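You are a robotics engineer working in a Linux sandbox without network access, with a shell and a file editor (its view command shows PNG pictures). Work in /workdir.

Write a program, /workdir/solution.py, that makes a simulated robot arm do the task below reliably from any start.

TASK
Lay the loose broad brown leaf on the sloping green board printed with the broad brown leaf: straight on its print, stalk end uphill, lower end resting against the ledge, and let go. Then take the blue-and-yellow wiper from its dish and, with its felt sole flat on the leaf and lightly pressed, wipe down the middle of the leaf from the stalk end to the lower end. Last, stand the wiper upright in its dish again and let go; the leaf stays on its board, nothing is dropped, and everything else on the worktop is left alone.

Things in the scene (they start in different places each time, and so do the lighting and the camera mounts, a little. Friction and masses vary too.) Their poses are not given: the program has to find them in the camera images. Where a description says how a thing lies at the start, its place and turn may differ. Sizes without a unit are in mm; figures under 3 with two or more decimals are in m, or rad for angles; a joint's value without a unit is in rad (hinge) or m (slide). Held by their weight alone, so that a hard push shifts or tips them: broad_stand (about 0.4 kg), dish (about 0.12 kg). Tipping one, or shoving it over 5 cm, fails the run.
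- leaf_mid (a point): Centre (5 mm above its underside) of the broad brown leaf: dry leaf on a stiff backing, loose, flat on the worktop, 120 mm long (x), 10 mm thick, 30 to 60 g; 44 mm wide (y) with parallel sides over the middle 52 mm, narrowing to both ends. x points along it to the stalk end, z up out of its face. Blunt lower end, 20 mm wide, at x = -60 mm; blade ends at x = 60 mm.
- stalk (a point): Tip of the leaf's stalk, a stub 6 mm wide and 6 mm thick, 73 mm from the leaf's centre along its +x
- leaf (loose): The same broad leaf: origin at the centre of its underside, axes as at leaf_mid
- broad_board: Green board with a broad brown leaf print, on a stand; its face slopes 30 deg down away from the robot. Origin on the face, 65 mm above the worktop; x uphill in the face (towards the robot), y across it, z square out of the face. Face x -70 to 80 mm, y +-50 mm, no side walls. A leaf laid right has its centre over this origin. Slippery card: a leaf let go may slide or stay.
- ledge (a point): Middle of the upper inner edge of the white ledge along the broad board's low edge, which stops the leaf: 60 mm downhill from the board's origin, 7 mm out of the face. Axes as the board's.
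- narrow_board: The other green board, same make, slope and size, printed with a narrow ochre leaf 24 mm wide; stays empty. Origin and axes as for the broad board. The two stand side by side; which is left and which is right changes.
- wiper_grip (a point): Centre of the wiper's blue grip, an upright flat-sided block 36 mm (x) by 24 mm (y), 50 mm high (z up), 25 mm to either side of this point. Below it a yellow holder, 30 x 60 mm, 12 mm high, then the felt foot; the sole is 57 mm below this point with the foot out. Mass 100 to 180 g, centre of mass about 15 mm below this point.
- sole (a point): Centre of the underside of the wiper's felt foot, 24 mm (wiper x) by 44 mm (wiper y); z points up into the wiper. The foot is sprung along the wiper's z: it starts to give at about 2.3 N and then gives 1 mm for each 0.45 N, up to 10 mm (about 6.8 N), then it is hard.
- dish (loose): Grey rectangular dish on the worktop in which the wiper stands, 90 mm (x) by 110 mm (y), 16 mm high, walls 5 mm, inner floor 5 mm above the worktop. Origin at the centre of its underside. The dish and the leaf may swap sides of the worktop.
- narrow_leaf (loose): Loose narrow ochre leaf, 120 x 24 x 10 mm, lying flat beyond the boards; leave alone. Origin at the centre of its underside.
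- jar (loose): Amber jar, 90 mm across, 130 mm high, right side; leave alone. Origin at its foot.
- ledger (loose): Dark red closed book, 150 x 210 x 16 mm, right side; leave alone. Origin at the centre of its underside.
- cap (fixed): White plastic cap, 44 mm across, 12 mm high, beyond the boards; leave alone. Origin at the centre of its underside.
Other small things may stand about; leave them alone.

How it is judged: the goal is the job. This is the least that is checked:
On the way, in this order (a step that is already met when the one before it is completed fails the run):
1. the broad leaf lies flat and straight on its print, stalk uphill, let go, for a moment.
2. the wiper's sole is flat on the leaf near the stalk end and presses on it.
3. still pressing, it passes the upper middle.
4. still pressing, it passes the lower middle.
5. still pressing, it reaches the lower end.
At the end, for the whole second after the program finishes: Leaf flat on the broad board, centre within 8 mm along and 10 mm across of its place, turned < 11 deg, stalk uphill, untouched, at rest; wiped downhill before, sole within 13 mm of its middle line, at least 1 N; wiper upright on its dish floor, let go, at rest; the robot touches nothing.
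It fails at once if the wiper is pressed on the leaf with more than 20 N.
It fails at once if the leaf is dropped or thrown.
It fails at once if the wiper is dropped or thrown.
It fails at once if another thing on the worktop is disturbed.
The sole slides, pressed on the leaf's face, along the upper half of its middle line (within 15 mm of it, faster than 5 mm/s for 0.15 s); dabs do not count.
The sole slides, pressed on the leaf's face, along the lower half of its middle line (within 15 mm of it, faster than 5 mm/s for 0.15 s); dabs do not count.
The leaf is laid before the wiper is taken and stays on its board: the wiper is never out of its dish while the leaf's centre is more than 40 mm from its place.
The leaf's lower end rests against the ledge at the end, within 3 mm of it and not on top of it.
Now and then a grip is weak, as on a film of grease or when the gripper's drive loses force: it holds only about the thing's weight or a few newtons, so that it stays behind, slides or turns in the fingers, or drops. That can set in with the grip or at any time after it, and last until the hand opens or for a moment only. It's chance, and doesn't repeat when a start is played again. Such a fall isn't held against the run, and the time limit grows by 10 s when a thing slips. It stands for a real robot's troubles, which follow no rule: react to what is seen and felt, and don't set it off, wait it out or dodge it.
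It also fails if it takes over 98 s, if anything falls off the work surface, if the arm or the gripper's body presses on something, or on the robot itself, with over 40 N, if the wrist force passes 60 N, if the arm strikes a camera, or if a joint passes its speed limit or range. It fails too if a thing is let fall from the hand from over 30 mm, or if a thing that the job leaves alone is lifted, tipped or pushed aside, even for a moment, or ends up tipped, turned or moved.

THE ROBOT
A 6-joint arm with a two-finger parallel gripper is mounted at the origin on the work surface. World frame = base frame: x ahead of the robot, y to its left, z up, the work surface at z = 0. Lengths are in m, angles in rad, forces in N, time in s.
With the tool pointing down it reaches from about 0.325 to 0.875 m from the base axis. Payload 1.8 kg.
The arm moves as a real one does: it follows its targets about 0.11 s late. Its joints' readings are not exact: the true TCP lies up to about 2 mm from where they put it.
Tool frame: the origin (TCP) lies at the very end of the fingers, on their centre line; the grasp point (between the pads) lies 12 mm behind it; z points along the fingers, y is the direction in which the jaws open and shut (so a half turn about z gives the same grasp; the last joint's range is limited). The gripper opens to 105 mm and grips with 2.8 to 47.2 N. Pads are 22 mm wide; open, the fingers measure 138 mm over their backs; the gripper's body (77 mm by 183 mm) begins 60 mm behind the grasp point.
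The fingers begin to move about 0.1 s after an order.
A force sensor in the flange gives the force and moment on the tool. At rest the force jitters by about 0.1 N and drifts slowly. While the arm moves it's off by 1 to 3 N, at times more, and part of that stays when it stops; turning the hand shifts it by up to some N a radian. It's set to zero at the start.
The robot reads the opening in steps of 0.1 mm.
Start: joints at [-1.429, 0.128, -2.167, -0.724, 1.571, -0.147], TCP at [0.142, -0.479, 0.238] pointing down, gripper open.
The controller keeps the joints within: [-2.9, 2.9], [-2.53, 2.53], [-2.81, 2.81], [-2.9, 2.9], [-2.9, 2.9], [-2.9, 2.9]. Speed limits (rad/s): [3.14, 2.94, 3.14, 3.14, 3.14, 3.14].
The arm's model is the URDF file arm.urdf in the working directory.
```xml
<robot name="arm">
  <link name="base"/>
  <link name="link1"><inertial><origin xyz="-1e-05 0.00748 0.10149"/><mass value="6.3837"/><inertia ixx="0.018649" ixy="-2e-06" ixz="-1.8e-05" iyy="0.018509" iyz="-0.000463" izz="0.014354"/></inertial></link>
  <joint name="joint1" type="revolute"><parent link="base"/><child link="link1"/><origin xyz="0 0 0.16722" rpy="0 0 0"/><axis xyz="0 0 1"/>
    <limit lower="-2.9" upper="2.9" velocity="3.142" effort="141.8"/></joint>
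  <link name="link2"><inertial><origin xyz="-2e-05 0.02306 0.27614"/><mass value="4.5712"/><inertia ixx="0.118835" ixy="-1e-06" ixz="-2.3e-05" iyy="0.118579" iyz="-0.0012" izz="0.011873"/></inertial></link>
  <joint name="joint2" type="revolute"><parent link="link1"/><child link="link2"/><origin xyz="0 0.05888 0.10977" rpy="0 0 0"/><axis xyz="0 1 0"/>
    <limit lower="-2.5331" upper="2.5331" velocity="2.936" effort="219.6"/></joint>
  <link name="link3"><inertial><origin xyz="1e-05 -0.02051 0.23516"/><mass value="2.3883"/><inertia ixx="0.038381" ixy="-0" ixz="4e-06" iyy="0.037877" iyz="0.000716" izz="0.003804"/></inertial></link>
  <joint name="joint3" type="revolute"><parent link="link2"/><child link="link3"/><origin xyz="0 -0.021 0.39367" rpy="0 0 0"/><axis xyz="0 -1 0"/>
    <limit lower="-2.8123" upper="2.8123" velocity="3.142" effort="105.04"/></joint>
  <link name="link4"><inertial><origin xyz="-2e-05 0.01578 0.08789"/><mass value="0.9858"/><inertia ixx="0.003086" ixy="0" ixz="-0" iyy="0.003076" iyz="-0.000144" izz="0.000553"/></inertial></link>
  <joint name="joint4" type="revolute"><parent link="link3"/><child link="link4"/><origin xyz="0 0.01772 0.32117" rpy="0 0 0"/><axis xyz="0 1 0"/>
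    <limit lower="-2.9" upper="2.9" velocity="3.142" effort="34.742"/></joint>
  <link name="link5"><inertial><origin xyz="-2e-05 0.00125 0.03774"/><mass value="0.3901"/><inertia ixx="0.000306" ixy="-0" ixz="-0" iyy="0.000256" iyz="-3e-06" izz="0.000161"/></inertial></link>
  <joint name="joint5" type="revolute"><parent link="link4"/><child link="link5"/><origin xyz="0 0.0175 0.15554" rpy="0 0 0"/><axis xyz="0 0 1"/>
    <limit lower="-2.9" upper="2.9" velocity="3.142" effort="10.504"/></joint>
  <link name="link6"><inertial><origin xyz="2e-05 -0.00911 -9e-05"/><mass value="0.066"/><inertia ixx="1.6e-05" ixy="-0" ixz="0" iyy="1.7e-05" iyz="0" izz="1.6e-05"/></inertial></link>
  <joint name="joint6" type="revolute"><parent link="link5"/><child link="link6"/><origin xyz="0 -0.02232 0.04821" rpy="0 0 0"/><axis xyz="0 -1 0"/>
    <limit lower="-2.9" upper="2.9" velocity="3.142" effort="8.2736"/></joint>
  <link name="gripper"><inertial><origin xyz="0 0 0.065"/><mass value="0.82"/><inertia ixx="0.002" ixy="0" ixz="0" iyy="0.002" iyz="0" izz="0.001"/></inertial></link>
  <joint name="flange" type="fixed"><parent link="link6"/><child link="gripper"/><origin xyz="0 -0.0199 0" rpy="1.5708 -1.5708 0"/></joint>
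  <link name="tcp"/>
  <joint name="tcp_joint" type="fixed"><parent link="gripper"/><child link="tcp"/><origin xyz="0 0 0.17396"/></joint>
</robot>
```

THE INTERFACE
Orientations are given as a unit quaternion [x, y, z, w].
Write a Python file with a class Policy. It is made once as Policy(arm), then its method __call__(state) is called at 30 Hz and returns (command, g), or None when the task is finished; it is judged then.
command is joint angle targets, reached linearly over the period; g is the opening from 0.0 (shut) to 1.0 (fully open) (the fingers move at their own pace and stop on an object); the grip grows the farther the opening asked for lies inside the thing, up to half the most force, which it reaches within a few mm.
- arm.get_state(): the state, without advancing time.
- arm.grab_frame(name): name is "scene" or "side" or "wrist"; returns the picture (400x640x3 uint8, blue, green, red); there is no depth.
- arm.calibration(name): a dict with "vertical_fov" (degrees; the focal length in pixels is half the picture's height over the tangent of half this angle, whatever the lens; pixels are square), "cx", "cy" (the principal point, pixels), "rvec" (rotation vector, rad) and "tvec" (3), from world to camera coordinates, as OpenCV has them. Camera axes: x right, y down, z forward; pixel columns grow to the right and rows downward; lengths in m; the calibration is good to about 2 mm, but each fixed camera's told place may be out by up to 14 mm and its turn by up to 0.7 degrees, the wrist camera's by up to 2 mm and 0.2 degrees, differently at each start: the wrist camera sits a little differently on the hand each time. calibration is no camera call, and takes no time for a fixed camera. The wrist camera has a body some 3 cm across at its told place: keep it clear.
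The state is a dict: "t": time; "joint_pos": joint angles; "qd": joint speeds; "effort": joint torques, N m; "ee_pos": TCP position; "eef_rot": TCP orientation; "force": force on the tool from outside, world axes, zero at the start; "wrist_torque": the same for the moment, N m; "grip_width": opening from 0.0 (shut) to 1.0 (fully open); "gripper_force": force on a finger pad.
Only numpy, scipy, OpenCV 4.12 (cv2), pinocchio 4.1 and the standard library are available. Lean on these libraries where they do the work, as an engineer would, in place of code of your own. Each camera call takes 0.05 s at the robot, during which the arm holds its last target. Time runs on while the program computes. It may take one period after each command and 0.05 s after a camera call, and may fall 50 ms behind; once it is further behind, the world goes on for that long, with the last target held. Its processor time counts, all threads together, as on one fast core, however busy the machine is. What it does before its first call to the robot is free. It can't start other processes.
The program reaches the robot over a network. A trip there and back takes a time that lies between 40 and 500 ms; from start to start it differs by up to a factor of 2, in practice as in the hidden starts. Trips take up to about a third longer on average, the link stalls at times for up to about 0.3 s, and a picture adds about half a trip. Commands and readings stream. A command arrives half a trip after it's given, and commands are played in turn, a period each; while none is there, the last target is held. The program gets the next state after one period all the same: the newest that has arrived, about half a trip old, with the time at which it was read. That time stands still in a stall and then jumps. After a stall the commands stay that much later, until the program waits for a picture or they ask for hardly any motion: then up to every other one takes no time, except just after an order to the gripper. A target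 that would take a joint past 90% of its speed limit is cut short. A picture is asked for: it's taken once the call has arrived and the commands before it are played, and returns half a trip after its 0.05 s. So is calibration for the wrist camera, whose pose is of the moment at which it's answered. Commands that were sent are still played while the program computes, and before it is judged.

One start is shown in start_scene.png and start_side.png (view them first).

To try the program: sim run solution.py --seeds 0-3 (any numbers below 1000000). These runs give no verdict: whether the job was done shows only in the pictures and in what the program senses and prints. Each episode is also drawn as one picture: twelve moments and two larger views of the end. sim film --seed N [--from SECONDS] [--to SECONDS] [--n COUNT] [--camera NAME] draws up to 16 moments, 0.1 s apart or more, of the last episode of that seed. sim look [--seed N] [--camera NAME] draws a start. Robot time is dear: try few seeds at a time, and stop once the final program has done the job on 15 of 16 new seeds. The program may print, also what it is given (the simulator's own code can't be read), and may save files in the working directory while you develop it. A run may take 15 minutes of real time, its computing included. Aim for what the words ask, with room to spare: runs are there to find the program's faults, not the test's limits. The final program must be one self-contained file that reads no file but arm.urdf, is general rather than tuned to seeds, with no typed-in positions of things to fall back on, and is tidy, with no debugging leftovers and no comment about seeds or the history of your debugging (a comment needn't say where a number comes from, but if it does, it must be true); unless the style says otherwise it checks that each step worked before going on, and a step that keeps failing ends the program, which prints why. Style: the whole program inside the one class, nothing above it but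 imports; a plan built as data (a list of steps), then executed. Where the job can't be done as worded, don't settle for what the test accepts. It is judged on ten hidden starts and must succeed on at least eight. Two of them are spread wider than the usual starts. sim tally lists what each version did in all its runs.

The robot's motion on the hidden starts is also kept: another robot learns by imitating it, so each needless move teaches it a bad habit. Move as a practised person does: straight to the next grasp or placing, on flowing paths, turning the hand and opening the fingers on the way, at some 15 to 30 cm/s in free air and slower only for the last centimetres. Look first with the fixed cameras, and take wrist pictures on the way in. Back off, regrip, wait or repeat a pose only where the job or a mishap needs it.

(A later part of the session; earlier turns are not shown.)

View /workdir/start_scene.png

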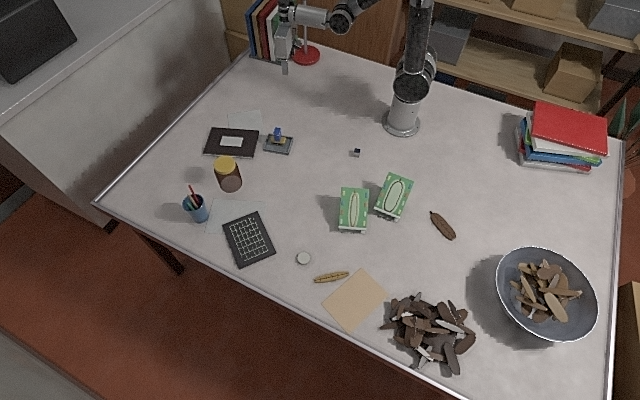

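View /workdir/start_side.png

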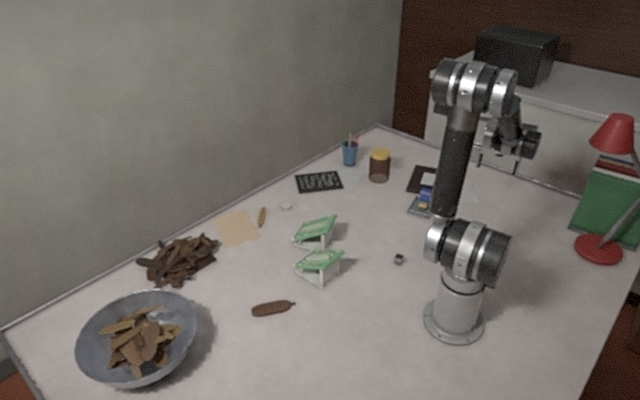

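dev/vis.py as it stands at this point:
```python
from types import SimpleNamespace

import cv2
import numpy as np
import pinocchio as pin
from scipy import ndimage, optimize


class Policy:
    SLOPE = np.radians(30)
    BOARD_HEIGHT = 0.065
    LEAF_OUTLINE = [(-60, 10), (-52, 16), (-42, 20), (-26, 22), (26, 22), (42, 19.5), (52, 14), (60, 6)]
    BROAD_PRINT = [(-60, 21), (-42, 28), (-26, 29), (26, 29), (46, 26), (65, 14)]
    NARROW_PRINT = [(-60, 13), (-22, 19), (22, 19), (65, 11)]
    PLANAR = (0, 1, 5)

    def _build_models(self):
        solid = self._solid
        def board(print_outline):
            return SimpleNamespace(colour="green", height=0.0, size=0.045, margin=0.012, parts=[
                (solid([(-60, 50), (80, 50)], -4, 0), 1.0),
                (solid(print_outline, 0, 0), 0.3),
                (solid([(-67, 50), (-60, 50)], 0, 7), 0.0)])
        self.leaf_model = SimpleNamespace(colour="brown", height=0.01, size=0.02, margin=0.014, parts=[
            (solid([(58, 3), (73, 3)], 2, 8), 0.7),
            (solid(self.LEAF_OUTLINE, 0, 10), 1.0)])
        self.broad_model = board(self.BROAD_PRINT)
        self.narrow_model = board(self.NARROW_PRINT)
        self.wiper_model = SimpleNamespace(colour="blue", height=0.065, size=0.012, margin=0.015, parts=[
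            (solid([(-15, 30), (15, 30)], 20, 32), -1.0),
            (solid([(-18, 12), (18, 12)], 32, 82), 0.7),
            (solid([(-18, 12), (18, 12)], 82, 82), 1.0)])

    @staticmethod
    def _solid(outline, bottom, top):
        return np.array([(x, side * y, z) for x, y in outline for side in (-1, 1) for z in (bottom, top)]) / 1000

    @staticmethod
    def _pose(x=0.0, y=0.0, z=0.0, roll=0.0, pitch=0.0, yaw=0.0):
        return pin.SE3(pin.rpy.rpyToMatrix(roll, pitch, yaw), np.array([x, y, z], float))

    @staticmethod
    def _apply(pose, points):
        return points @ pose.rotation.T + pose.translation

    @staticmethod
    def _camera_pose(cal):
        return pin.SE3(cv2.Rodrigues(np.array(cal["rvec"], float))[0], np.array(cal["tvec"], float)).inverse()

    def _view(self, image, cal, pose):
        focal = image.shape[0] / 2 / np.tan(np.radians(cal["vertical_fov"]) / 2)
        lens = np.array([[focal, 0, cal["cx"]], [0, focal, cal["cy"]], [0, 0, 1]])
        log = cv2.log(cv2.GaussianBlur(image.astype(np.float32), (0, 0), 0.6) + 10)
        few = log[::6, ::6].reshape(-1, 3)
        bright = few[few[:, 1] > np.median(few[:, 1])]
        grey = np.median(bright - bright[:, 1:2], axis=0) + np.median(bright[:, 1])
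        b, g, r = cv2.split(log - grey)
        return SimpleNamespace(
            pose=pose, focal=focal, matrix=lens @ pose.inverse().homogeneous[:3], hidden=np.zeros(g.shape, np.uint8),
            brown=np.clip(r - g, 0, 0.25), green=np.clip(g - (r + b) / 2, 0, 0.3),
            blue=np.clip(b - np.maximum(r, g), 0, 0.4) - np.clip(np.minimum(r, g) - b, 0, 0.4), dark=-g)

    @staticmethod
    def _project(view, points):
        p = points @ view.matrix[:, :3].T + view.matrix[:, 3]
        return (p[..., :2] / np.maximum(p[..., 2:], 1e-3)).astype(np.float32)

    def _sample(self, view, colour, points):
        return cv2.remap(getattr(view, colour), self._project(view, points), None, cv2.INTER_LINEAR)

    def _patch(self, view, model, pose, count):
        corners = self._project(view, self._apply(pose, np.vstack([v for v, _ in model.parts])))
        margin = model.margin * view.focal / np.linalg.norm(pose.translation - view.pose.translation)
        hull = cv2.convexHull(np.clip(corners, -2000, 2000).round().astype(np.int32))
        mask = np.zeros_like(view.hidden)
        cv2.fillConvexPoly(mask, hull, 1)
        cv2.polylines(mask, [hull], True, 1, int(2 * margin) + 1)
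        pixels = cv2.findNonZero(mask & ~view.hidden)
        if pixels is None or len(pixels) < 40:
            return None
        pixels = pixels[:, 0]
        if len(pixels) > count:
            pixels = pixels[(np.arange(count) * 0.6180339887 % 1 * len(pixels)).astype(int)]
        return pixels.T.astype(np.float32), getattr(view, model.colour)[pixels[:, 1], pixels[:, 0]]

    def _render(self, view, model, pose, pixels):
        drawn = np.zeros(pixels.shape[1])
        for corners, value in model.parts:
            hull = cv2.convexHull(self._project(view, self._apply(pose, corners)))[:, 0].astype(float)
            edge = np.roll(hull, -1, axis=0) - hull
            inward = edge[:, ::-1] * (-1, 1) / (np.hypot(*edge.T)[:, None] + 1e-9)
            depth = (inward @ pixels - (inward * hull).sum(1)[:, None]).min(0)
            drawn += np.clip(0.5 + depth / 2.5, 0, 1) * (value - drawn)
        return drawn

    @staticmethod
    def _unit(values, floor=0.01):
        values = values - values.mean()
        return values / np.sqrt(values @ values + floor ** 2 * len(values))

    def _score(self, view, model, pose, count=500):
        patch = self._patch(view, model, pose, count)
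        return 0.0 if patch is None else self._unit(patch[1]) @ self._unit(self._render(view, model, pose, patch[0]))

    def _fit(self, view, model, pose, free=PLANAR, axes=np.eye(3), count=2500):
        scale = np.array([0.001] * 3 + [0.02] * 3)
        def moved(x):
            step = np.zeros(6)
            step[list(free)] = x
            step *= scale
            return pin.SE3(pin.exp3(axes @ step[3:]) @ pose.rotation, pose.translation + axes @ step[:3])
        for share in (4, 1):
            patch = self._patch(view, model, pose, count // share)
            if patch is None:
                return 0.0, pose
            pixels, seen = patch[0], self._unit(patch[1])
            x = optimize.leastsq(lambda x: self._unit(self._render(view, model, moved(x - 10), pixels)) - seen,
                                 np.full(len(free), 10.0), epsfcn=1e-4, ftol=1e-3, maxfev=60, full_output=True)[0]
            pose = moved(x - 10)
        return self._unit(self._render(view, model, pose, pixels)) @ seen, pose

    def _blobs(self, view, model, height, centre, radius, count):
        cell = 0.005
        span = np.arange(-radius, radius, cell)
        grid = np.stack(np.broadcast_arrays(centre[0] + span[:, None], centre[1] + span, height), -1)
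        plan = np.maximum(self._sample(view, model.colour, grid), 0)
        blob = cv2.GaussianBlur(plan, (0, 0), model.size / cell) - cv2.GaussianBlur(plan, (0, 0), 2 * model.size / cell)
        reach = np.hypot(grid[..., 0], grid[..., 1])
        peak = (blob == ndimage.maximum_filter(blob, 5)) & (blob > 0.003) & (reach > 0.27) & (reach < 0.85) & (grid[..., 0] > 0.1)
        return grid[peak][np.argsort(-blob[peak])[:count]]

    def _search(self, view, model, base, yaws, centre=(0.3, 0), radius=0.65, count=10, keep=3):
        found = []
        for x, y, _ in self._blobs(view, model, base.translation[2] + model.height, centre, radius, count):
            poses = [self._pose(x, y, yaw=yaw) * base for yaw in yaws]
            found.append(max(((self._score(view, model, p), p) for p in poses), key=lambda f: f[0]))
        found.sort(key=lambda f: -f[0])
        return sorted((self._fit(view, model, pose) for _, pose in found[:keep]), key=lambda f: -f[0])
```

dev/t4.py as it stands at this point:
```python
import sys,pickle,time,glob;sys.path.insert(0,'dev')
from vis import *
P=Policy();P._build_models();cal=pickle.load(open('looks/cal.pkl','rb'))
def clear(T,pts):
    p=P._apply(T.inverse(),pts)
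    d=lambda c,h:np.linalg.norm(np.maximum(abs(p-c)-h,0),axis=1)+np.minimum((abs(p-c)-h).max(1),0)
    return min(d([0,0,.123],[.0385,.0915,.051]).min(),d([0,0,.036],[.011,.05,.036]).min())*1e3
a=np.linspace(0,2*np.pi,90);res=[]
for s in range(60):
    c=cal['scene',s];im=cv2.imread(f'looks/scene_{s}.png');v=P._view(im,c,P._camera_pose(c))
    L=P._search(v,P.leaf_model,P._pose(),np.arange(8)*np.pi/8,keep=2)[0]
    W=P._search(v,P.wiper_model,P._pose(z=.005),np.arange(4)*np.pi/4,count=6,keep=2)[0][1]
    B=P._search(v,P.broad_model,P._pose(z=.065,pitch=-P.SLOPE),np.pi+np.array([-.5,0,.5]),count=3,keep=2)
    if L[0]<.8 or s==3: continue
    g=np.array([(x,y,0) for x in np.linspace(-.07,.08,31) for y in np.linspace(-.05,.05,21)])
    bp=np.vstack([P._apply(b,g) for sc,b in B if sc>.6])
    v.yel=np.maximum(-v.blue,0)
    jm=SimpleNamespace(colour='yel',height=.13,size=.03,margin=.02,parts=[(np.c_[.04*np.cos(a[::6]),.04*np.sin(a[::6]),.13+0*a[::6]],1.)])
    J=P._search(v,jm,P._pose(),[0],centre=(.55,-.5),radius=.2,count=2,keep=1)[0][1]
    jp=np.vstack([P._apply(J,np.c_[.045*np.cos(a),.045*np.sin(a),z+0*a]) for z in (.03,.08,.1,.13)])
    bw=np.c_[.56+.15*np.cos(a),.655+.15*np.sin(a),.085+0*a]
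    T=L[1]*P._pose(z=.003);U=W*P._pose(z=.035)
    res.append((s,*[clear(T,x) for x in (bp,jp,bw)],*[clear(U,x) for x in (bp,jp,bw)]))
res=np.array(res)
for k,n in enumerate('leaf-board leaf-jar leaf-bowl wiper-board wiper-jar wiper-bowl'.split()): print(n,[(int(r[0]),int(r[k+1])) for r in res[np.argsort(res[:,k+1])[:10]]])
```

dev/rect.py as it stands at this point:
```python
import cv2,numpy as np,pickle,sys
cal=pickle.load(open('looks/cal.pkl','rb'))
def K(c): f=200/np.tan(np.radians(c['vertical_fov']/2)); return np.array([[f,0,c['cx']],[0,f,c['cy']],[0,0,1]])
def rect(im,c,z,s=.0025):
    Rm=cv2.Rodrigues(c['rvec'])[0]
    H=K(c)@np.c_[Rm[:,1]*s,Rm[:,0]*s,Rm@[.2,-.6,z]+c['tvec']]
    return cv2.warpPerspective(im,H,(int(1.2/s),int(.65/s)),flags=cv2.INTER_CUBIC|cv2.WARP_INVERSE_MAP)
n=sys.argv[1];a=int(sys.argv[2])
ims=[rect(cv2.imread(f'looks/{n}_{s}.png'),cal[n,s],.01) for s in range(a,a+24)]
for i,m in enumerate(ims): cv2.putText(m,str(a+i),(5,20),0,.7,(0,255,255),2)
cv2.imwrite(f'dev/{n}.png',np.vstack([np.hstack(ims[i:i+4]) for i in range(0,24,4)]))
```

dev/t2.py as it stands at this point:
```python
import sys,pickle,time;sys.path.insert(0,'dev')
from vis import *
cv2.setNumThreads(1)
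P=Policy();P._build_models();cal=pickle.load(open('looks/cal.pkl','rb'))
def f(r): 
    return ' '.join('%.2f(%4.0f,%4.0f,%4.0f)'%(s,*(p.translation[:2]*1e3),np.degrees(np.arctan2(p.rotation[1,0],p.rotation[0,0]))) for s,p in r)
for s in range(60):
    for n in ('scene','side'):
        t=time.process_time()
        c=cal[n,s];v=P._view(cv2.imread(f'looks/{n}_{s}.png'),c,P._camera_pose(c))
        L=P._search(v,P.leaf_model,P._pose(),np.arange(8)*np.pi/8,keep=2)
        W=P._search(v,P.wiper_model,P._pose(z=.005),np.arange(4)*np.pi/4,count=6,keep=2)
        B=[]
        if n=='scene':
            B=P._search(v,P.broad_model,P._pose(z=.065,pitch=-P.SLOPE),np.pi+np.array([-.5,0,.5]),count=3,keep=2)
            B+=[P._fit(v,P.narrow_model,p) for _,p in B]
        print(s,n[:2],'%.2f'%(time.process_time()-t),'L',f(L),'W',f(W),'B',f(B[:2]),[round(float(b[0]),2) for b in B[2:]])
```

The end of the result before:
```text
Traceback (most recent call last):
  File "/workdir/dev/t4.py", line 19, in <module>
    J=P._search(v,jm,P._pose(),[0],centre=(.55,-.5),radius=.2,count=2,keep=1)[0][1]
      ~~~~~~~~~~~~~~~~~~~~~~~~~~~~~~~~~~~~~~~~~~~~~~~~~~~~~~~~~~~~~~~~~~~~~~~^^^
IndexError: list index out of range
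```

```bash
cd /workdir; sed -i 's/reach < 0.85/reach < 0.9/; ' dev/vis.py; sed -i 's/J=P._search(v,jm,P._pose(),\[0\],centre=(.55,-.5),radius=.2,count=2,keep=1)\[0\]\[1\]/J=P._search(v,jm,P._pose(),[0],count=4,keep=2)[0]; print(s,round(J[0],2),J[1].translation[:2].round(2),end="; "); J=J[1]/' dev/t4.py; OMP_NUM_THREADS=1 python3 dev/t4.py
```

```text
0 0.89 [ 0.65 -0.51]; 1 0.83 [ 0.65 -0.5 ]; 2 0.77 [ 0.6  -0.52]; 4 0.9 [ 0.6 -0.5]; 5 0.81 [ 0.58 -0.53]; 6 0.9 [ 0.65 -0.51]; 7 0.82 [ 0.6  -0.51]; 8 0.93 [ 0.65 -0.5 ]; 9 0.77 [ 0.64 -0.48]; 10 0.88 [ 0.61 -0.48]; 11 0.78 [ 0.6  -0.54]; 12 0.95 [ 0.65 -0.51]; 13 0.78 [ 0.65 -0.48]; 14 0.93 [ 0.63 -0.47]; 15 0.89 [ 0.62 -0.52]; 16 0.85 [ 0.63 -0.52]; 17 0.9 [ 0.6  -0.53]; 18 0.85 [ 0.63 -0.52]; 19 0.87 [ 0.59 -0.49]; 20 0.9 [ 0.64 -0.51]; 21 0.83 [ 0.62 -0.47]; 22 0.81 [ 0.6 -0.5]; 23 0.87 [ 0.65 -0.5 ]; 24 0.77 [ 0.63 -0.47]; 25 0.86 [ 0.63 -0.52]; 26 0.87 [ 0.65 -0.51]; 28 0.92 [ 0.68 -0.54]; 29 0.78 [ 0.65 -0.5 ]; 30 0.91 [ 0.65 -0.5 ]; 31 0.93 [ 0.65 -0.5 ]; 32 0.87 [ 0.6  -0.46]; 33 0.84 [ 0.61 -0.5 ]; 34 0.94 [ 0.64 -0.51]; 35 0.8 [ 0.59 -0.53]; 36 0.82 [ 0.64 -0.46]; 37 0.85 [ 0.61 -0.52]; 38 0.74 [ 0.59 -0.53]; 39 0.95 [ 0.65 -0.51]; 40 0.67 [ 0.64 -0.49]; 41 0.68 [ 0.59 -0.47]; 42 0.88 [ 0.65 -0.52]; 44 0.76 [ 0.6  -0.48]; 45 0.72 [ 0.63 -0.52]; 46 0.89 [ 0.62 -0.52]; 47 0.85 [ 0.61 -0.47]; 48 0.93 [ 0.64 -0.5 ]; 49 0.91 [ 0.66 -0.51]; 50 0.86 [ 0.63 -0.51]; 51 0.93 [ 0.66 -0.47]; 52 0.88 [ 0.63 -0.5 ]; 53 0.82 [ 0.61 -0.48]; 54 0.85 [ 0.66 -0.53]; 55 0.91 [ 0.65 -0.5 ]; 57 0.76 [ 0.64 -0.47]; 58 0.92 [ 0.65 -0.47]; 59 0.78 [ 0.6  -0.47]; leaf-board [(44, -3), (45, 1), (10, 4), (21, 5), (59, 7), (29, 20), (9, 23), (22, 27), (5, 27), (36, 30)]
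leaf-jar [(15, 4), (4, 26), (2, 39), (41, 49), (54, 51), (10, 58), (31, 60), (22, 65), (57, 69), (40, 92)]
leaf-bowl [(50, -10), (0, 16), (35, 23), (58, 26), (12, 33), (52, 42), (7, 45), (5, 68), (28, 84), (49, 84)]
wiper-board [(50, 6), (41, 6), (26, 12), (23, 30), (16, 31), (6, 31), (49, 43), (18, 45), (47, 51), (5, 55)]
wiper-jar [(32, 6), (20, 18), (25, 20), (8, 27), (0, 38), (47, 40), (5, 67), (38, 74), (7, 80), (13, 82)]
wiper-bowl [(51, 3), (19, 34), (2, 36), (9, 36), (10, 37), (1, 46), (57, 55), (31, 60), (53, 67), (18, 68)]
```

```bash
cd /workdir; cat > solution.py <<'E'
import itertools
from collections import Counter, deque
from types import SimpleNamespace

import cv2
import numpy as np
import pinocchio as pin
from scipy import ndimage, optimize


class Policy:
    """Lays the broad leaf on its board, wipes it down and puts the wiper back.

    The fixed cameras find everything roughly, a wrist picture on the way in
    makes it exact, and the force sensor finds the surfaces. Each step of the
    plan is a generator that yields once per control period.

    Poses are pin.SE3 in metres. A leaf's origin is the centre of its underside
    and the wiper's the centre of its sole. The hand holds both with its camera
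    on their -x side, which on the board is downhill.
    """

    class Failure(Exception):
        """A step did not have the result it should."""

    PERIOD = 1 / 30
    MAX_TRIES = 4

    # Things; outlines are (x, half width) in mm.
    SLOPE = np.radians(30)
    BOARD_HEIGHT = 0.065
    DISH_FLOOR = 0.005
    LEAF_THICKNESS = 0.010
    LEAF_WIDTH = 0.044
    LEAF_OUTLINE = [(-60, 10), (-52, 16), (-42, 20), (-26, 22), (26, 22), (42, 19.5), (52, 14), (60, 6)]
    BROAD_PRINT = [(-60, 21), (-42, 28), (-26, 29), (26, 29), (46, 26), (65, 14)]
    NARROW_PRINT = [(-60, 13), (-22, 19), (22, 19), (65, 11)]
    GRIP_SIZE = (0.036, 0.024)
    GRIP_HEIGHT = 0.057

    # Hand; boxes are (centre, half size) in the tool frame.
    MAX_OPENING = 0.105
    FINGER_THICKNESS = 0.0165
    JAW_ROOM = 0.020
    SQUEEZE = 0.012
    BODY_BOX = ((0, 0, -0.123), (0.0385, 0.0915, 0.051))
    CLEARANCE = 0.014
    SPIN_LIMIT = 2.87

    # Motion.
    FAST, BRISK, SLOW, CREEP = 0.28, 0.18, 0.05, 0.008
    TILT_RATE, SPIN_RATE = 0.8, 1.7
    BLEND_TICKS = 13
    TRAVEL_HEIGHT = 0.16
    MIN_RADIUS = 0.37

    # Wiping.
    WIPE_FROM, WIPE_TO = 0.047, -0.051
    WIPE_SPEED = 0.05
    WIPE_FORCE = 3.8
    FOOT_PRELOAD, FOOT_STIFFNESS = 2.3, 450.0

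    # Degrees of freedom of a fit, as indices into (x, y, z, roll, pitch, yaw).
    PLANAR, IN_JAWS, FREE = (0, 1, 5), (0, 1, 2, 4), (0, 1, 2, 3, 4, 5)

    def __init__(self, arm):
        cv2.setNumThreads(1)
        self.robot = pin.buildModelFromUrdf("arm.urdf")
        self.robot_data = self.robot.createData()
        self.tcp_frame = self.robot.getFrameId("tcp")
        self.models = self._build_models()
        self.blend = np.hanning(self.BLEND_TICKS + 2)[1:-1]
        self.blend /= self.blend.sum()
        self.flip = self._pose(pitch=np.pi)

        # name: (action, steps that take its place when it fails)
        regrip_wiper = ["find wiper", "pick up wiper", "stand wiper"]
        self.steps = {
            "survey": (self._survey, ["survey"]),
            "take leaf": (self._take_leaf, ["find leaf", "take leaf"]),
            "lay leaf": (self._lay_leaf, ["find leaf", "take leaf", "lay leaf"]),
            "take wiper": (self._take_wiper, regrip_wiper + ["take wiper"]),
            "wipe": (self._wipe, regrip_wiper + ["take wiper", "wipe"]),
            "stand wiper": (self._stand_wiper, regrip_wiper),
            "withdraw": (self._withdraw, ["withdraw"]),
            "find leaf": (self._find_leaf, ["step aside", "find leaf"]),
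            "find wiper": (self._find_wiper, ["step aside", "find wiper"]),
            "pick up wiper": (self._pick_up_wiper, ["find wiper", "pick up wiper"]),
            "step aside": (self._step_aside, ["step aside"]),
        }
        self.plan = ["survey", "take leaf", "lay leaf", "take wiper", "wipe", "stand wiper", "withdraw"]

        self.arm = arm
        self.state = arm.get_state()
        self.joints = np.array(self.state["joint_pos"])
        self.home_joints = self.joints.copy()
        self.opening = self.MAX_OPENING
        self.forces = deque(maxlen=16)
        self._hold(self._waypoint(self._tcp()))
        self.lens = arm.calibration("wrist")
        self.camera_mount = self._tcp().inverse() * self._camera_pose(self.lens)

        self.things = {}          # name: pose in the world
        self.held = None          # name, width and pose in the hand of what is gripped
        self.wiper_home = None    # where the wiper stood in its dish
        self.last_seen = None     # wrist view of a thing that has fallen
        self.run = self._execute()

    def __call__(self, state):
        self.state = state
        self.forces.append(np.array(state["force"]))
        return next(self.run, None)

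    def _execute(self):
        queue, failures = deque(self.plan), Counter()
        while queue:
            name = queue.popleft()
            action, remedy = self.steps[name]
            try:
                yield from action()
            except self.Failure as reason:
                failures[name] += 1
                print(f"{self.state['t']:.1f} s: '{name}' failed: {reason}")
                if failures[name] >= self.MAX_TRIES:
                    print(f"Giving up: '{name}' keeps failing.")
                    return
                queue.extendleft(reversed(remedy))
        print(f"{self.state['t']:.1f} s: done.")

    def _check(self, condition, reason):
        if not condition:
            raise self.Failure(reason)

    # ---------------------------------------------------------------- steps

    def _survey(self):
        """Find everything with the fixed cameras."""
        yield from self._wait(1)
        scene, side = self._fixed_view("scene"), self._fixed_view("side")
        self._locate_boards(scene)
        for name in ("jar", "bowl"):
            found = self._search(scene, name, [self._pose()], blobs=3, keep=1)
            if found and found[0][0] > 0.6:
                self.things[name] = found[0][1]
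        leaf = self._locate([scene, side], "leaf", self._turns(self._pose(), 8, np.pi))
        self.things["leaf"] = self._stalk_forward([scene, side], leaf)
        self.things["wiper"] = self._locate([scene, side], "wiper", self._turns(self._pose(z=self.DISH_FLOOR), 4, np.pi))
        self.scene = scene

    def _take_leaf(self):
        """Look at the leaf from above and grip it across its middle."""
        rough = self.things["leaf"]
        view = yield from self._look_down(rough, self.LEAF_WIDTH, 0.14)
        score, leaf = self._refind(view, "leaf", rough)
        self._check(score > 0.7, "the leaf is not where it was seen")
        self.things["leaf"] = leaf = self._stalk_forward([view], leaf)
        if self.last_seen is None:
            self._correct_survey(leaf)
        options = [(abs(shift) / 0.01 + abs(pitch) / 0.07 + abs(roll) / 0.025 + abs(yaw) / 0.05,
                    leaf * self._pose(shift, 0, 0.003 + 0.01 * abs(pitch) + 0.025 * abs(roll), roll, pitch, yaw) * self.flip)
                   for shift, pitch, roll, yaw in itertools.product(
                       (0, -0.013, 0.013), (0, -0.14, 0.14), (0, -0.05, 0.05), (0, -0.07, 0.07, -0.15, 0.15, -0.28, 0.28))]
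        grasp = self._best_pose(options, view, ignore="leaf")
        yield from self._grasp("leaf", grasp, self.LEAF_WIDTH)

    def _lay_leaf(self):
        """Carry the leaf over its board, feel for the face and the ledge, and let go."""
        over_board = self.things["broad"] * self._pose(0.035, 0, 0.09) * self.flip
        yield from self._travel(over_board)
        view = yield from self._wrist_view()
        self._measure_grip(view)
        self._hide(view, "leaf", self._tcp() * self.held.pose)
        score, board = self._fit([view], "broad", self.things["broad"])
        self._check(score > 0.7, "the broad board is not where it was seen")
        self.things["broad"] = board

        def leaf_at(along, above):
            return board * self._pose(along, 0, above) * self.held.pose.inverse()

        uphill, normal = board.rotation[:, 0], board.rotation[:, 2]
        yield from self._glide([(leaf_at(0.008, 0.02), self.BRISK), (leaf_at(0.004, 0.004), self.SLOW)])
        touched = yield from self._feel(leaf_at(0.004, -0.005), normal, self.CREEP)
        self._check(touched, "the leaf did not touch the board")
        above = (board.inverse() * self._goal() * self.held.pose).translation[2] + 0.0007
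        self._hold(self._waypoint(leaf_at(0.004, above)))
        yield from self._wait(8)
        yield from self._feel(leaf_at(-0.002, above), uphill, self.CREEP)
        yield from self._release()

        view = yield from self._wrist_view()
        score, leaf = self._fit([view], "leaf", board, axes=board.rotation)
        self.things["leaf"] = leaf
        self._check(score > 0.7 and self._lies_right(leaf, 0.004), "the leaf does not lie on its print")
        self.last_seen = None

    def _take_wiper(self):
        """Look at the standing wiper from above and grip it deep, across its narrow width."""
        rough = self._facing_base(self.things["wiper"])
        view = yield from self._look_down(rough, self.GRIP_SIZE[1], self.TRAVEL_HEIGHT)
        score, wiper = self._refind(view, "wiper", rough)
        self._check(score > 0.7, "the wiper is not standing where it was seen")
        self.things["wiper"] = wiper = self._facing_base(wiper)
        if self.wiper_home is None:
            self.wiper_home = wiper
        options = [(lift / 0.008 + abs(pitch) / 0.15,
                    wiper * self._pose(z=self.GRIP_HEIGHT + lift, pitch=pitch) * self._pose(z=-0.02) * self.flip)
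                   for lift, pitch in itertools.product((0, 0.006, 0.012, 0.024), (0, -0.25, 0.25))]
        grasp = self._best_pose(options, view, ignore="wiper")
        yield from self._grasp("wiper", grasp, self.GRIP_SIZE[1])

    def _wipe(self):
        """Press the sole on the stalk end and draw it down the leaf's middle line."""
        leaf = self.things["leaf"]
        normal = leaf.rotation[:, 2]

        def sole_at(along, above):
            return leaf * self._pose(along, 0, self.LEAF_THICKNESS + above) * self.held.pose.inverse()

        yield from self._travel(sole_at(self.WIPE_FROM, 0.05))
        self._measure_grip((yield from self._wrist_view()))
        idle = np.mean(list(self.forces)[-3:], axis=0)
        yield from self._glide([(sole_at(self.WIPE_FROM, 0.015), self.BRISK), (sole_at(self.WIPE_FROM, 0.004), self.SLOW)])
        touched = yield from self._feel(sole_at(self.WIPE_FROM, -0.008), normal, 2 * self.CREEP, retreat=False)
        self._check(touched, "the sole did not touch the leaf")
        idle = touched.idle
        level = (leaf.inverse() * touched.pose * self.held.pose).translation[2] - self.LEAF_THICKNESS
        level -= (self.WIPE_FORCE - self.FOOT_PRELOAD) / self.FOOT_STIFFNESS
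        yield from self._glide([(sole_at(self.WIPE_FROM, level), self.SLOW)])
        yield from self._wait(5)

        stroke = np.arange(self.WIPE_FROM, self.WIPE_TO, -self.WIPE_SPEED * self.PERIOD)
        trim, pressures = 0.0, []
        for along in np.r_[stroke, np.full(self.BLEND_TICKS, self.WIPE_TO)]:
            self.goal = self._waypoint(sole_at(along, level + trim))
            yield from self._wait(1)
            pressures.append((np.mean(list(self.forces)[-3:], axis=0) - idle) @ normal)
            if len(pressures) > 8:
                error = pressures[-1] - self.WIPE_FORCE
                trim = np.clip(trim + error / self.FOOT_STIFFNESS * self.PERIOD, -0.003, 0.003)
        self._check(min(pressures[8:]) > 1.5, "the sole lost its pressure on the leaf")
        view = yield from self._wrist_view()
        before = self.held.pose
        self._measure_grip(view)
        self._check(self._tilt(before.inverse() * self.held.pose) < 0.12, "the wiper turned in the fingers")

    def _stand_wiper(self):
        """Set the wiper down where it stood in its dish and let go."""
        if self.held is None:
            return
        options = [(abs(turn) / 0.3, self.wiper_home * self._pose(yaw=turn) * self.held.pose.inverse())
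                   for turn in np.linspace(-np.pi, np.pi, 25)]
        stand = self._best_pose(options, ignore="wiper") * self.held.pose

        def sole_at(above):
            return self._pose(z=above) * stand * self.held.pose.inverse()

        yield from self._travel(sole_at(0.11), [(sole_at(0.02), self.BRISK), (sole_at(0.004), self.SLOW)], stop=False)
        touched = yield from self._feel(sole_at(-0.01), np.array([0, 0, 1.0]), 2 * self.CREEP)
        self._check(touched, "the wiper did not touch the dish")
        self._measure_grip((yield from self._wrist_view()))
        if self._tilt(self._tcp() * self.held.pose) > 0.08:
            yield from self._glide([(sole_at(0.006), self.SLOW)])
            yield from self._feel(sole_at(-0.01), np.array([0, 0, 1.0]), 2 * self.CREEP)
        yield from self._release()
        score, wiper = self._fit([(yield from self._wrist_view())], "wiper", stand)
        self.things["wiper"] = wiper
        self._check(score > 0.6 and self._stands_in_dish(wiper), "the wiper does not stand in its dish")
        self.last_seen = None

    def _withdraw(self):
        """Lift the hand clear, and see that the leaf is still on its board."""
        yield from self._glide([(self._goal() * self._pose(z=-0.08), self.BRISK)])
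        yield from self._wait(self.BLEND_TICKS)
        views = [self._fixed_view("scene"), self._fixed_view("side")]
        score = max(self._fit([view], "leaf", self.things["leaf"], axes=self.things["leaf"].rotation)[0] for view in views)
        self._check(score > 0.5, "the leaf is not to be seen on its board")

    # ------------------------------------------------- steps after a mishap

    def _find_leaf(self):
        """Look for the leaf on the worktop and on both boards."""
        if self.held is not None:
            return
        views = yield from self._look_around()
        poses = self._turns(self._pose(), 8, np.pi)
        on_boards = [self._turns(self.things[name], 8, np.pi) for name in ("broad", "narrow")]
        self.things["leaf"] = self._stalk_forward(views, self._locate(views, "leaf", poses))

    def _find_wiper(self):
        yield from self._wait(1)

    def _pick_up_wiper(self):
        yield from self._wait(1)

    def _look_around(self):
        self.opening = self.MAX_OPENING
        x, y, _ = self._goal().translation
        yield from self._travel(self._pose(x, y, 0.24, yaw=np.arctan2(-y, -x)) * self.flip)
        self.last_seen = yield from self._wrist_view()
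        return [self.last_seen, self._fixed_view("scene"), self._fixed_view("side")]

    def _step_aside(self):
        yield from self._wait(1)

    # ------------------------------------------------------ parts of steps

    def _look_down(self, thing, width, height):
        """Go to above a thing, turned and opened ready to grip it, and take a picture."""
        x, y, _ = thing.translation
        heading = np.arctan2(thing.rotation[1, 0], thing.rotation[0, 0])
        yield from self._travel(self._pose(x, y, height, yaw=heading) * self.flip, opening=width + self.JAW_ROOM)
        return (yield from self._wrist_view())

    def _grasp(self, name, pose, width):
        """Come in along the fingers, close them, and check the width of what they hold."""
        def back(distance):
            return pose * self._pose(z=-distance)

        yield from self._glide([(back(0.07), self.BRISK), (back(0.02), self.BRISK), (pose, self.SLOW)])
        yield from self._wait(self.BLEND_TICKS - 2)
        self.opening = width - self.SQUEEZE
        widths = []
        while len(widths) < 45:
            yield from self._wait(1)
            widths.append(self._width())
            if len(widths) > 3 and self.state["gripper_force"] > 1 and np.ptp(widths[-3:]) < 0.0003:
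                break
        self._check(abs(widths[-1] - width) < 0.003, f"the fingers closed to {1000 * widths[-1]:.0f} mm on the {name}")
        seat = self._tcp().inverse() * self.things[name]
        jaw = seat.rotation[1]
        square = pin.Quaternion.FromTwoVectors(seat.rotation @ np.round(jaw), np.array([0, 1.0, 0])).matrix()
        self.held = SimpleNamespace(name=name, width=width, pose=pin.SE3(square @ seat.rotation, seat.translation))

    def _release(self):
        width, self.held = self.held.width, None
        self.opening = width + self.JAW_ROOM
        for _ in range(45):
            yield from self._wait(1)
            if self._width() > width + self.JAW_ROOM / 2:
                return
        raise self.Failure("the fingers did not open")

    def _measure_grip(self, view):
        """Update the pose of the held thing in the hand from a wrist picture."""
        tcp = self._tcp()
        score, pose = self._fit([view], self.held.name, tcp * self.held.pose, self.IN_JAWS, tcp.rotation)
        self._check(score > 0.6, f"the {self.held.name} is not to be seen in the hand")
        self.held.pose = tcp.inverse() * pose

    def _lies_right(self, leaf, tolerance):
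        offset = self.things["broad"].inverse() * leaf
        along, across, _ = offset.translation
        return abs(along) < tolerance and abs(across) < 0.006 and np.linalg.norm(pin.log3(offset.rotation)) < 0.12

    def _stands_in_dish(self, wiper):
        return self._tilt(wiper) < 0.15 and np.linalg.norm(wiper.translation - self.wiper_home.translation) < 0.02

    def _facing_base(self, wiper):
        """Of the wiper's two equivalent poses, the one with x towards the robot."""
        return wiper if wiper.rotation[:2, 0] @ wiper.translation[:2] < 0 else wiper * self._pose(yaw=np.pi)

    def _best_pose(self, options, view=None, ignore=None):
        """Of (cost, tool pose) options, the cheapest reachable one that leaves the hand room."""
        options = sorted(options, key=lambda option: option[0])
        names = [name for name in self.things if name not in (ignore, "leaf")]
        for name in names if view else ():
            if self._clearance(options[0][1], self._outline(name)) < 2 * self.CLEARANCE and name != "wiper":
                score, pose = self._fit([view], name, self.things[name])
                if score > 0.75 and np.linalg.norm(pose.translation - self.things[name].translation) < 0.03:
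                    self.things[name] = pose
        obstacles = np.vstack([self._outline(name) for name in names])
        best, lowest = None, np.inf
        for cost, pose in options:
            if cost >= lowest:
                break
            cost += max(0, self.CLEARANCE - self._clearance(pose, obstacles)) / 0.001
            if cost < lowest and self._reachable(pose):
                best, lowest = pose, cost
        self._check(best is not None, "no pose of the hand is within reach")
        return best

    def _outline(self, name):
        return self._apply(self.things[name], self.models[name].surface)

    def _clearance(self, pose, points):
        """Distance from the points to the hand at a pose and on its way there; negative inside it."""
        points = self._apply(pose.inverse(), points)
        boxes = [self.BODY_BOX, (self.camera_mount.translation, (0.02, 0.02, 0.02)),
                 ((0, 0, -0.036), (0.012, self.opening / 2 + self.FINGER_THICKNESS, 0.036))]
        gaps = np.array([abs(points - centre) - half for centre, half in boxes])
        return (np.linalg.norm(np.maximum(gaps, 0), axis=2) + np.minimum(gaps.max(axis=2), 0)).min()

    # --------------------------------------------------------------- motion

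    def _wait(self, ticks):
        """Send commands: the recent goals, averaged, which rounds off every start, corner and stop."""
        for _ in range(ticks):
            self.recent_goals.append(self.goal)
            self.joints = self._solve(self.blend @ np.array(self.recent_goals), self.joints)
            yield self.joints, float(np.clip(self.opening / self.MAX_OPENING, 0, 1))
            if self.held and self._width() < self.held.width - 0.005:
                name, self.held = self.held.name, None
                raise self.Failure(f"the {name} slipped from the fingers")

    def _hold(self, waypoint):
        self.goal = waypoint
        self.recent_goals = deque([waypoint] * self.BLEND_TICKS, maxlen=self.BLEND_TICKS)

    def _path(self, legs):
        """Goals, one per period, along straight legs given as (pose, speed); bowed out near the base."""
        start = self.goal
        for pose, speed in legs:
            end = self._waypoint(pose)
            change = end - start
            share = np.linspace(0, 1, 21)
            line = start + np.outer(share, change)
            radius, bow = np.hypot(*line[:, :2].T), np.sin(np.pi * share)
            least = min(self.MIN_RADIUS, radius[0], radius[-1])
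            line[:, :2] *= (1 + bow * ((least - radius[1:-1]) / bow[1:-1]).max().clip(0) / radius)[:, None]
            length = np.linalg.norm(np.diff(line[:, :3], axis=0), axis=1).sum()
            duration = max(length / speed, np.linalg.norm(change[3:5]) / self.TILT_RATE, abs(change[5]) / self.SPIN_RATE)
            ticks = max(1, round(duration / self.PERIOD))
            yield from np.transpose([np.interp(np.arange(1, ticks + 1) / ticks, share, column) for column in line.T])
            start = end

    def _glide(self, legs):
        """Feed in a path; the arm flows on into whatever is fed in next."""
        for self.goal in self._path(legs):
            yield from self._wait(1)

    def _travel(self, pose, then=(), opening=None, stop=True):
        """Back out along the fingers, rise above the things on the worktop and cross to a pose."""
        here = self._goal()
        rise = min(self.TRAVEL_HEIGHT, pose.translation[2]) - 0.01 - here.translation[2]
        if rise > 0.01:
            out = here * self._pose(z=-min(rise, 0.04))
            top = self._pose(z=here.translation[2] + rise - out.translation[2]) * out
            yield from self._glide([(out, self.BRISK), (top, self.FAST)])
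        self.opening = opening or self.opening
        yield from self._glide([(pose, self.FAST), *then])

    def _feel(self, pose, push, speed, retreat=True):
        """Creep towards a pose until something pushes back along `push`; None if nothing does."""
        goals = list(self._path([(pose, speed)]))
        span = np.linalg.norm(pose.translation - self.goal[:3])
        for self.goal in goals + goals[-1:] * (self.BLEND_TICKS + 6):
            yield from self._wait(1)
            forces = np.array(self.forces)
            idle = np.median(forces[:-4], axis=0)
            near = (self._tcp().translation - pose.translation) @ push < span + 0.002
            if (forces[-2:] - idle).dot(push).min() > (1.2 if near else 4.0):
                touch = self._tcp()
                spot = pin.SE3(pose.rotation, pose.translation + push * ((touch.translation - pose.translation) @ push))
                if retreat:
                    self._hold(self._waypoint(spot))
                return SimpleNamespace(pose=spot, idle=idle)
        return None

    # ----------------------------------------------------------- kinematics

    def _tcp(self):
        return pin.XYZQUATToSE3(np.r_[self.state["ee_pos"], self.state["eef_rot"]])

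    def _width(self):
        return self.state["grip_width"] * self.MAX_OPENING

    def _goal(self):
        return self._forward(self._solve(self.goal, self.joints))

    def _forward(self, joints):
        pin.framesForwardKinematics(self.robot, self.robot_data, joints)
        return self.robot_data.oMf[self.tcp_frame].copy()

    def _solve(self, waypoint, joints):
        """Joints for a waypoint: TCP position, x and y of the fingers' direction, and the last joint."""
        joints = np.r_[joints[:5], waypoint[5]]
        for _ in range(30):
            tcp = self._forward(joints)
            fingers = tcp.rotation[:, 2]
            error = waypoint[:5] - np.r_[tcp.translation, fingers[:2]]
            if abs(error).max() < 1e-5:
                break
            jacobian = pin.computeFrameJacobian(self.robot, self.robot_data, joints, self.tcp_frame, pin.LOCAL_WORLD_ALIGNED)
            step = np.linalg.solve(np.vstack([jacobian[:3], -pin.skew(fingers)[:2] @ jacobian[3:]])[:, :5], error)
            joints[:5] += step * min(1, 0.4 / abs(step).max())
        return joints

    def _joints_for(self, pose):
        seed = np.r_[np.arctan2(pose.translation[1], pose.translation[0]), self.home_joints[1:]]
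        joints = self._solve(np.r_[pose.translation, pose.rotation[:2, 2], 0], seed)
        spin = self._forward(joints).rotation.T @ pose.rotation
        return np.r_[joints[:5], np.arctan2(spin[1, 0], spin[0, 0])]

    def _waypoint(self, pose):
        spin = np.clip(self._joints_for(pose)[5], -self.SPIN_LIMIT, self.SPIN_LIMIT)
        return np.r_[pose.translation, pose.rotation[:2, 2], spin]

    def _reachable(self, pose):
        joints = self._joints_for(pose)
        return (pose.rotation[2, 2] < -0.45 and self._forward(joints).isApprox(pose, 1e-3)
                and np.all(abs(joints) <= self.robot.upperPositionLimit - 0.03))

    @staticmethod
    def _pose(x=0.0, y=0.0, z=0.0, roll=0.0, pitch=0.0, yaw=0.0):
        return pin.SE3(pin.rpy.rpyToMatrix(float(roll), float(pitch), float(yaw)), np.array([x, y, z], float))

    @staticmethod
    def _apply(pose, points):
        return points @ pose.rotation.T + pose.translation

    @staticmethod
    def _tilt(pose):
        return np.arccos(np.clip(pose.rotation[2, 2], -1, 1))

    def _turns(self, pose, count, span):
        return [self._pose(yaw=yaw) * pose for yaw in np.arange(count) * span / count]

    # --------------------------------------------------------------- vision

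    def _build_models(self):
        """Each thing as convex parts with their strength in one colour channel, drawn in order."""
        def solid(outline, bottom, top):
            return np.array([(x, side * y, z) for x, y in outline for side in (-1, 1) for z in (bottom, top)]) / 1000

        def ring(radius, heights):
            angles = np.linspace(0, 2 * np.pi, 24 + radius // 2, endpoint=False)
            return np.array([(radius * np.cos(a), radius * np.sin(a), z) for a in angles for z in heights]) / 1000

        def model(colour, centre, blob, margin, parts, surface=None):
            corners = np.vstack([part for part, _ in parts])
            return SimpleNamespace(colour=colour, centre=np.array([0, 0, centre]), blob=blob, margin=margin,
                                   parts=parts, corners=corners, surface=corners if surface is None else surface)

        def board(outline):
            face = np.mgrid[-70:81:10, -50:51:10, 0:1].reshape(3, -1).T / 1000
            return model("green", 0, 0.03, 0.012, [(solid([(-60, 50), (80, 50)], -4, 0), 1.0), (solid(outline, 0, 0), 0.3),
                                                   (solid([(-67, 50), (-60, 50)], 0, 7), 0.0)], face)

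        grip = [(-18, 12), (18, 12)]
        return {
            "leaf": model("brown", 0.01, 0.02, 0.014, [(solid([(58, 3), (73, 3)], 2, 8), 0.7),
                                                      (solid(self.LEAF_OUTLINE, 0, 10), 1.0)]),
            "wiper": model("blue", 0.065, 0.012, 0.015, [(solid([(-15, 30), (15, 30)], 20, 32), -1.0),
                                                        (solid(grip, 32, 82), 0.7), (solid(grip, 82, 82), 1.0)]),
            "broad": board(self.BROAD_PRINT),
            "narrow": board(self.NARROW_PRINT),
            "jar": model("yellow", 0.13, 0.03, 0.02, [(ring(40, (118, 130)), 1.0)], ring(45, range(10, 131, 20))),
            "bowl": model("dark", 0.085, 0.08, 0.03, [(ring(150, (85,)), 1.0)]),
        }

    @staticmethod
    def _camera_pose(calibration):
        return pin.SE3(pin.exp3(np.array(calibration["rvec"], float)), np.array(calibration["tvec"], float)).inverse()

    def _fixed_view(self, name):
        calibration = self.arm.calibration(name)
        return self._view(self.arm.grab_frame(name), calibration, self._camera_pose(calibration))

    def _wrist_view(self):
        """Let the arm come to rest and take a picture, with the hand masked out."""
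        while np.ptp(self.recent_goals, axis=0).max() > 1e-9 or np.any(self.recent_goals[-1] != self.goal):
            yield from self._wait(1)
        image = self.arm.grab_frame("wrist")
        self.state = self.arm.get_state()
        tcp = self._tcp()
        view = self._view(image, self.lens, tcp * self.camera_mount)
        inner = self._width() / 2 - 0.002
        boxes = [((-0.04, 0.04), (-0.1, 0.1), (-0.072, -0.085))]
        boxes += [((-0.014, 0.014), (side * inner, side * (inner + 0.022)), (0.002, -0.072)) for side in (-1, 1)]
        for box in boxes:
            self._fill(view.hidden, view, self._apply(tcp, np.array(list(itertools.product(*box)))), 0)
        return view

    def _view(self, image, calibration, pose):
        """A picture as colour channels relative to the grey of the worktop, with its projection."""
        focal = image.shape[0] / 2 / np.tan(np.radians(calibration["vertical_fov"]) / 2)
        lens = np.array([[focal, 0, calibration["cx"]], [0, focal, calibration["cy"]], [0, 0, 1]])
        log = cv2.log(cv2.GaussianBlur(image.astype(np.float32), (0, 0), 0.6) + 10)
        few = log[::6, ::6].reshape(-1, 3)
        bright = few[few[:, 1] >= np.median(few[:, 1])]
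        grey = np.median(bright - bright[:, 1:2], axis=0) + np.median(bright[:, 1])
        b, g, r = cv2.split(log - grey)
        yellow = np.clip(np.minimum(r, g) - b, 0, 0.4)
        colours = {"brown": np.clip(r - g, 0, 0.25), "green": np.clip(g - (r + b) / 2, 0, 0.3), "yellow": yellow,
                   "blue": np.clip(b - np.maximum(r, g), 0, 0.4) - yellow, "dark": np.clip(-g, 0, 0.6)}
        return SimpleNamespace(pose=pose, focal=focal, matrix=lens @ pose.inverse().homogeneous[:3],
                               colours=colours, hidden=np.zeros(g.shape, np.uint8))

    @staticmethod
    def _project(view, points):
        scaled = points @ view.matrix[:, :3].T + view.matrix[:, 3]
        return (scaled[..., :2] / np.maximum(scaled[..., 2:], 1e-3)).astype(np.float32)

    def _fill(self, mask, view, points, margin):
        """Mark in a mask the picture of the points' convex hull, grown by a margin in metres."""
        hull = cv2.convexHull(np.clip(self._project(view, points), -3000, 3000).round().astype(np.int32))
        grow = margin * view.focal / np.linalg.norm(points.mean(axis=0) - view.pose.translation)
        cv2.fillConvexPoly(mask, hull, 1)
        cv2.polylines(mask, [hull], True, 1, int(2 * grow) + 1)

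    def _hide(self, view, name, pose):
        self._fill(view.hidden, view, self._apply(pose, self.models[name].corners), 0.002)

    def _patch(self, view, name, pose, count, colour=None):
        """Pixels on and around a thing, and their normalised values in its colour."""
        model, mask = self.models[name], np.zeros_like(view.hidden)
        self._fill(mask, view, self._apply(pose, model.corners), model.margin)
        pixels = cv2.findNonZero(mask & ~view.hidden)
        if pixels is None or len(pixels) < 40:
            return None
        pixels = pixels[:, 0]
        if len(pixels) > count:
            golden = (np.sqrt(5) - 1) / 2
            pixels = pixels[(np.arange(count) * golden % 1 * len(pixels)).astype(int)]
        return pixels.T.astype(float), self._unit(view.colours[colour or model.colour][pixels[:, 1], pixels[:, 0]])

    def _render(self, view, name, pose, pixels):
        """What these pixels should show, normalised, with soft edges so that it varies smoothly."""
        drawn = np.zeros(pixels.shape[1])
        for corners, value in self.models[name].parts:
            hull = cv2.convexHull(self._project(view, self._apply(pose, corners)))[:, 0].astype(float)
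            edges = np.roll(hull, -1, axis=0) - hull
            inward = edges[:, ::-1] * (-1, 1) / (np.hypot(*edges.T)[:, None] + 1e-9)
            depth = (inward @ pixels - (inward * hull).sum(axis=1)[:, None]).min(axis=0)
            drawn += np.clip(0.5 + depth / 2.5, 0, 1) * (value - drawn)
        return self._unit(drawn)

    @staticmethod
    def _unit(values, noise=0.01):
        values = values - values.mean()
        return values / np.sqrt(values @ values + noise ** 2 * len(values))

    def _score(self, view, name, pose, count=500, colour=None):
        """Correlation of the picture with a thing at a pose; 1 is a perfect match."""
        patch = self._patch(view, name, pose, count, colour)
        return 0.0 if patch is None else patch[1] @ self._render(view, name, pose, patch[0])

    def _fit(self, views, name, pose, free=PLANAR, axes=None):
        """Move a pose along the free axes until the thing best matches the views: (score, pose)."""
        axes = np.eye(3) if axes is None else axes
        basis = np.diag([0.001] * 3 + [0.02] * 3)[:, list(free)]
        origin = np.full(len(free), 10.0)  # leastsq scales its first step and its differences by this

        def moved(x):
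            shift, turn = (basis @ (x - origin)).reshape(2, 3) @ axes.T
            return pin.SE3(pin.exp3(turn) @ pose.rotation, pose.translation + shift)

        def misfit(x):
            errors = [self._render(view, name, moved(x), pixels) - seen for view, (pixels, seen) in patches]
            return np.concatenate(errors + [0.002 * (x - origin)])

        for count in (700, 2500):
            patches = [(view, patch) for view in views if (patch := self._patch(view, name, pose, count))]
            if not patches:
                return 0.0, pose
            pose = moved(optimize.leastsq(misfit, origin, epsfcn=1e-4, ftol=1e-3, maxfev=70, factor=1, full_output=True)[0])
        return np.mean([self._score(view, name, pose, 2500) for view in views]), pose

    def _blobs(self, view, name, height, centre, radius):
        """Points at a height, within the arm's reach, where the thing's colour peaks; strongest first."""
        model = self.models[name]
        cell = model.blob / 4
        span = np.arange(-radius, radius, cell)
        grid = np.stack(np.broadcast_arrays(centre[0] + span[:, None], centre[1] + span, height), axis=-1)
        colour = np.maximum(view.colours[model.colour], 0) * (view.hidden == 0)
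        plan = cv2.remap(colour, self._project(view, grid), None, cv2.INTER_LINEAR)
        blob = cv2.GaussianBlur(plan, (0, 0), 4) - cv2.GaussianBlur(plan, (0, 0), 8)
        reach = np.hypot(grid[..., 0], grid[..., 1])
        peak = (blob == ndimage.maximum_filter(blob, 5)) & (blob > 0.003) & (abs(reach - 0.6) < 0.33) & (grid[..., 0] > 0.1)
        return grid[peak][np.argsort(-blob[peak])]

    def _search(self, view, name, attitudes, centre=(0.4, 0), radius=0.75, blobs=10, keep=2):
        """Try poses of one height at every blob and fit the best: [(score, pose)], best first."""
        middle = self.models[name].centre
        found = []
        for blob in self._blobs(view, name, attitudes[0].act(middle)[2], centre, radius)[:blobs]:
            poses = [pin.SE3(a.rotation, blob - a.rotation @ middle) for a in attitudes]
            found.append(max(((self._score(view, name, pose), pose) for pose in poses), key=lambda f: f[0]))
        found.sort(key=lambda f: -f[0])
        return sorted((self._fit([view], name, pose) for _, pose in found[:keep]), key=lambda f: -f[0])

    def _locate(self, views, name, attitudes):
        """The best match in any view; the earliest view that sees it well gives the pose."""
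        found = [match for view in views for match in self._search(view, name, attitudes)]
        score, best = max(found, key=lambda f: f[0], default=(0, None))
        self._check(score > 0.78, f"the {name} is not to be seen")
        return next(pose for other, pose in found
                    if other > score - 0.1 and np.linalg.norm(pose.translation - best.translation) < 0.06)

    def _locate_boards(self, view):
        level = self._pose(z=self.BOARD_HEIGHT, pitch=-self.SLOPE, yaw=np.pi - 0.6)
        view = SimpleNamespace(**{**vars(view), "hidden": view.hidden.copy()})
        boards = []
        for _ in range(2):
            found = self._search(view, "narrow", self._turns(level, 5, 1.5), blobs=4)
            self._check(found and found[0][0] > 0.6, "the two boards are not to be seen")
            boards.append({name: self._fit([view], name, found[0][1]) for name in ("broad", "narrow")})
            self._hide(view, "narrow", found[0][1])
        boards.sort(key=lambda fits: fits["narrow"][0] - fits["broad"][0])
        self.things.update(broad=boards[0]["broad"][1], narrow=boards[1]["narrow"][1])

    def _refind(self, view, name, rough):
        """Exact pose, from a wrist view, of a thing that lies level near a rough pose."""
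        turns = self._turns(pin.SE3(rough.rotation, rough.translation * (0, 0, 1)), 8, np.pi)
        found = self._search(view, name, turns, rough.translation, 0.1, blobs=2, keep=1)
        return found[0] if found else (0.0, rough)

    def _stalk_forward(self, views, leaf):
        """The leaf's pose or its half turn, whichever puts the stalk where the views show it."""
        def evidence(pose):
            fits = [(view, *self._fit([view], "leaf", pose, axes=pose.rotation)) for view in views]
            return np.array([(score, score + self._score(view, "leaf", fit, 2500, "dark")) for view, score, fit in fits]), fits[0]

        options = [leaf, leaf * self._pose(yaw=np.pi)]
        (ahead, first), (behind, second) = map(evidence, options)
        trusted = np.maximum(ahead[:, 0], behind[:, 0]) >= min(0.85, ahead[:, 0].max())
        turned = (behind - ahead)[trusted, 1].sum() > 0
        return (second if turned else first)[2] if trusted[0] else options[int(turned)]

    def _correct_survey(self, leaf):
        """Shift what the scene camera found by that camera's error, as measured on the leaf."""
        score, seen = self._refind(self.scene, "leaf", leaf)
        if score > 0.8:
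            error = self._pose(*(leaf.translation - seen.translation))
            self.things.update({name: error * pose for name, pose in self.things.items() if name != "leaf"})
E
cat > dev/off.py <<'E'
import sys,pickle,time,glob;sys.path.insert(0,'/workdir')
from solution import *
class Fake:
    def __init__(s):
        s.d=pickle.load(open('data/p0_0_71526.pkl','rb')); s.cal=pickle.load(open('looks/cal.pkl','rb')); s.seed=0
    def get_state(s): return s.d['st']
    def calibration(s,n): return s.d[n][1] if n=='wrist' else s.cal[n,s.seed]
    def grab_frame(s,n): return cv2.imread(f'looks/{n}_{s.seed}.png')
def f(p): return '(%4.0f,%4.0f,%4.0f)'%(*(p.translation[:2]*1e3),np.degrees(np.arctan2(p.rotation[1,0],p.rotation[0,0])))
if __name__=='__main__':
  A=Fake();tiles=[]
  for s in range(60):
    A.seed=s;P=Policy(A);t=time.process_time()
    try: list(P._survey())
    except P.Failure as e: print(s,e);continue
    print(s,'%.2f'%(time.process_time()-t),' '.join(k+f(p) for k,p in P.things.items()),'q6 %.2f'%P._joints_for(P.things['leaf']*P.flip)[5])
    X=P._apply(P.things['leaf'],np.stack(np.broadcast_arrays(np.arange(.09,-.09,-.001)[:,None],np.arange(-.045,.045,.001),.01),-1))
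    a=cv2.remap(A.grab_frame('scene'),P._project(P.scene,X),None,cv2.INTER_CUBIC)
    X=P._apply(P.things['broad'],np.stack(np.broadcast_arrays(np.arange(.09,-.09,-.001)[:,None],np.arange(-.06,.06,.001),.0),-1))
    a=np.hstack([a,cv2.remap(A.grab_frame('scene'),P._project(P.scene,X),None,cv2.INTER_CUBIC)])
    cv2.putText(a,str(s),(0,15),0,.5,(0,255,255));tiles.append(a)
  while len(tiles)%10: tiles.append(tiles[0]*0)
  cv2.imwrite('dev/a.png',np.vstack([np.hstack(tiles[i:i+10]) for i in range(0,len(tiles),10)]))
E
OMP_NUM_THREADS=1 python3 dev/off.py
```

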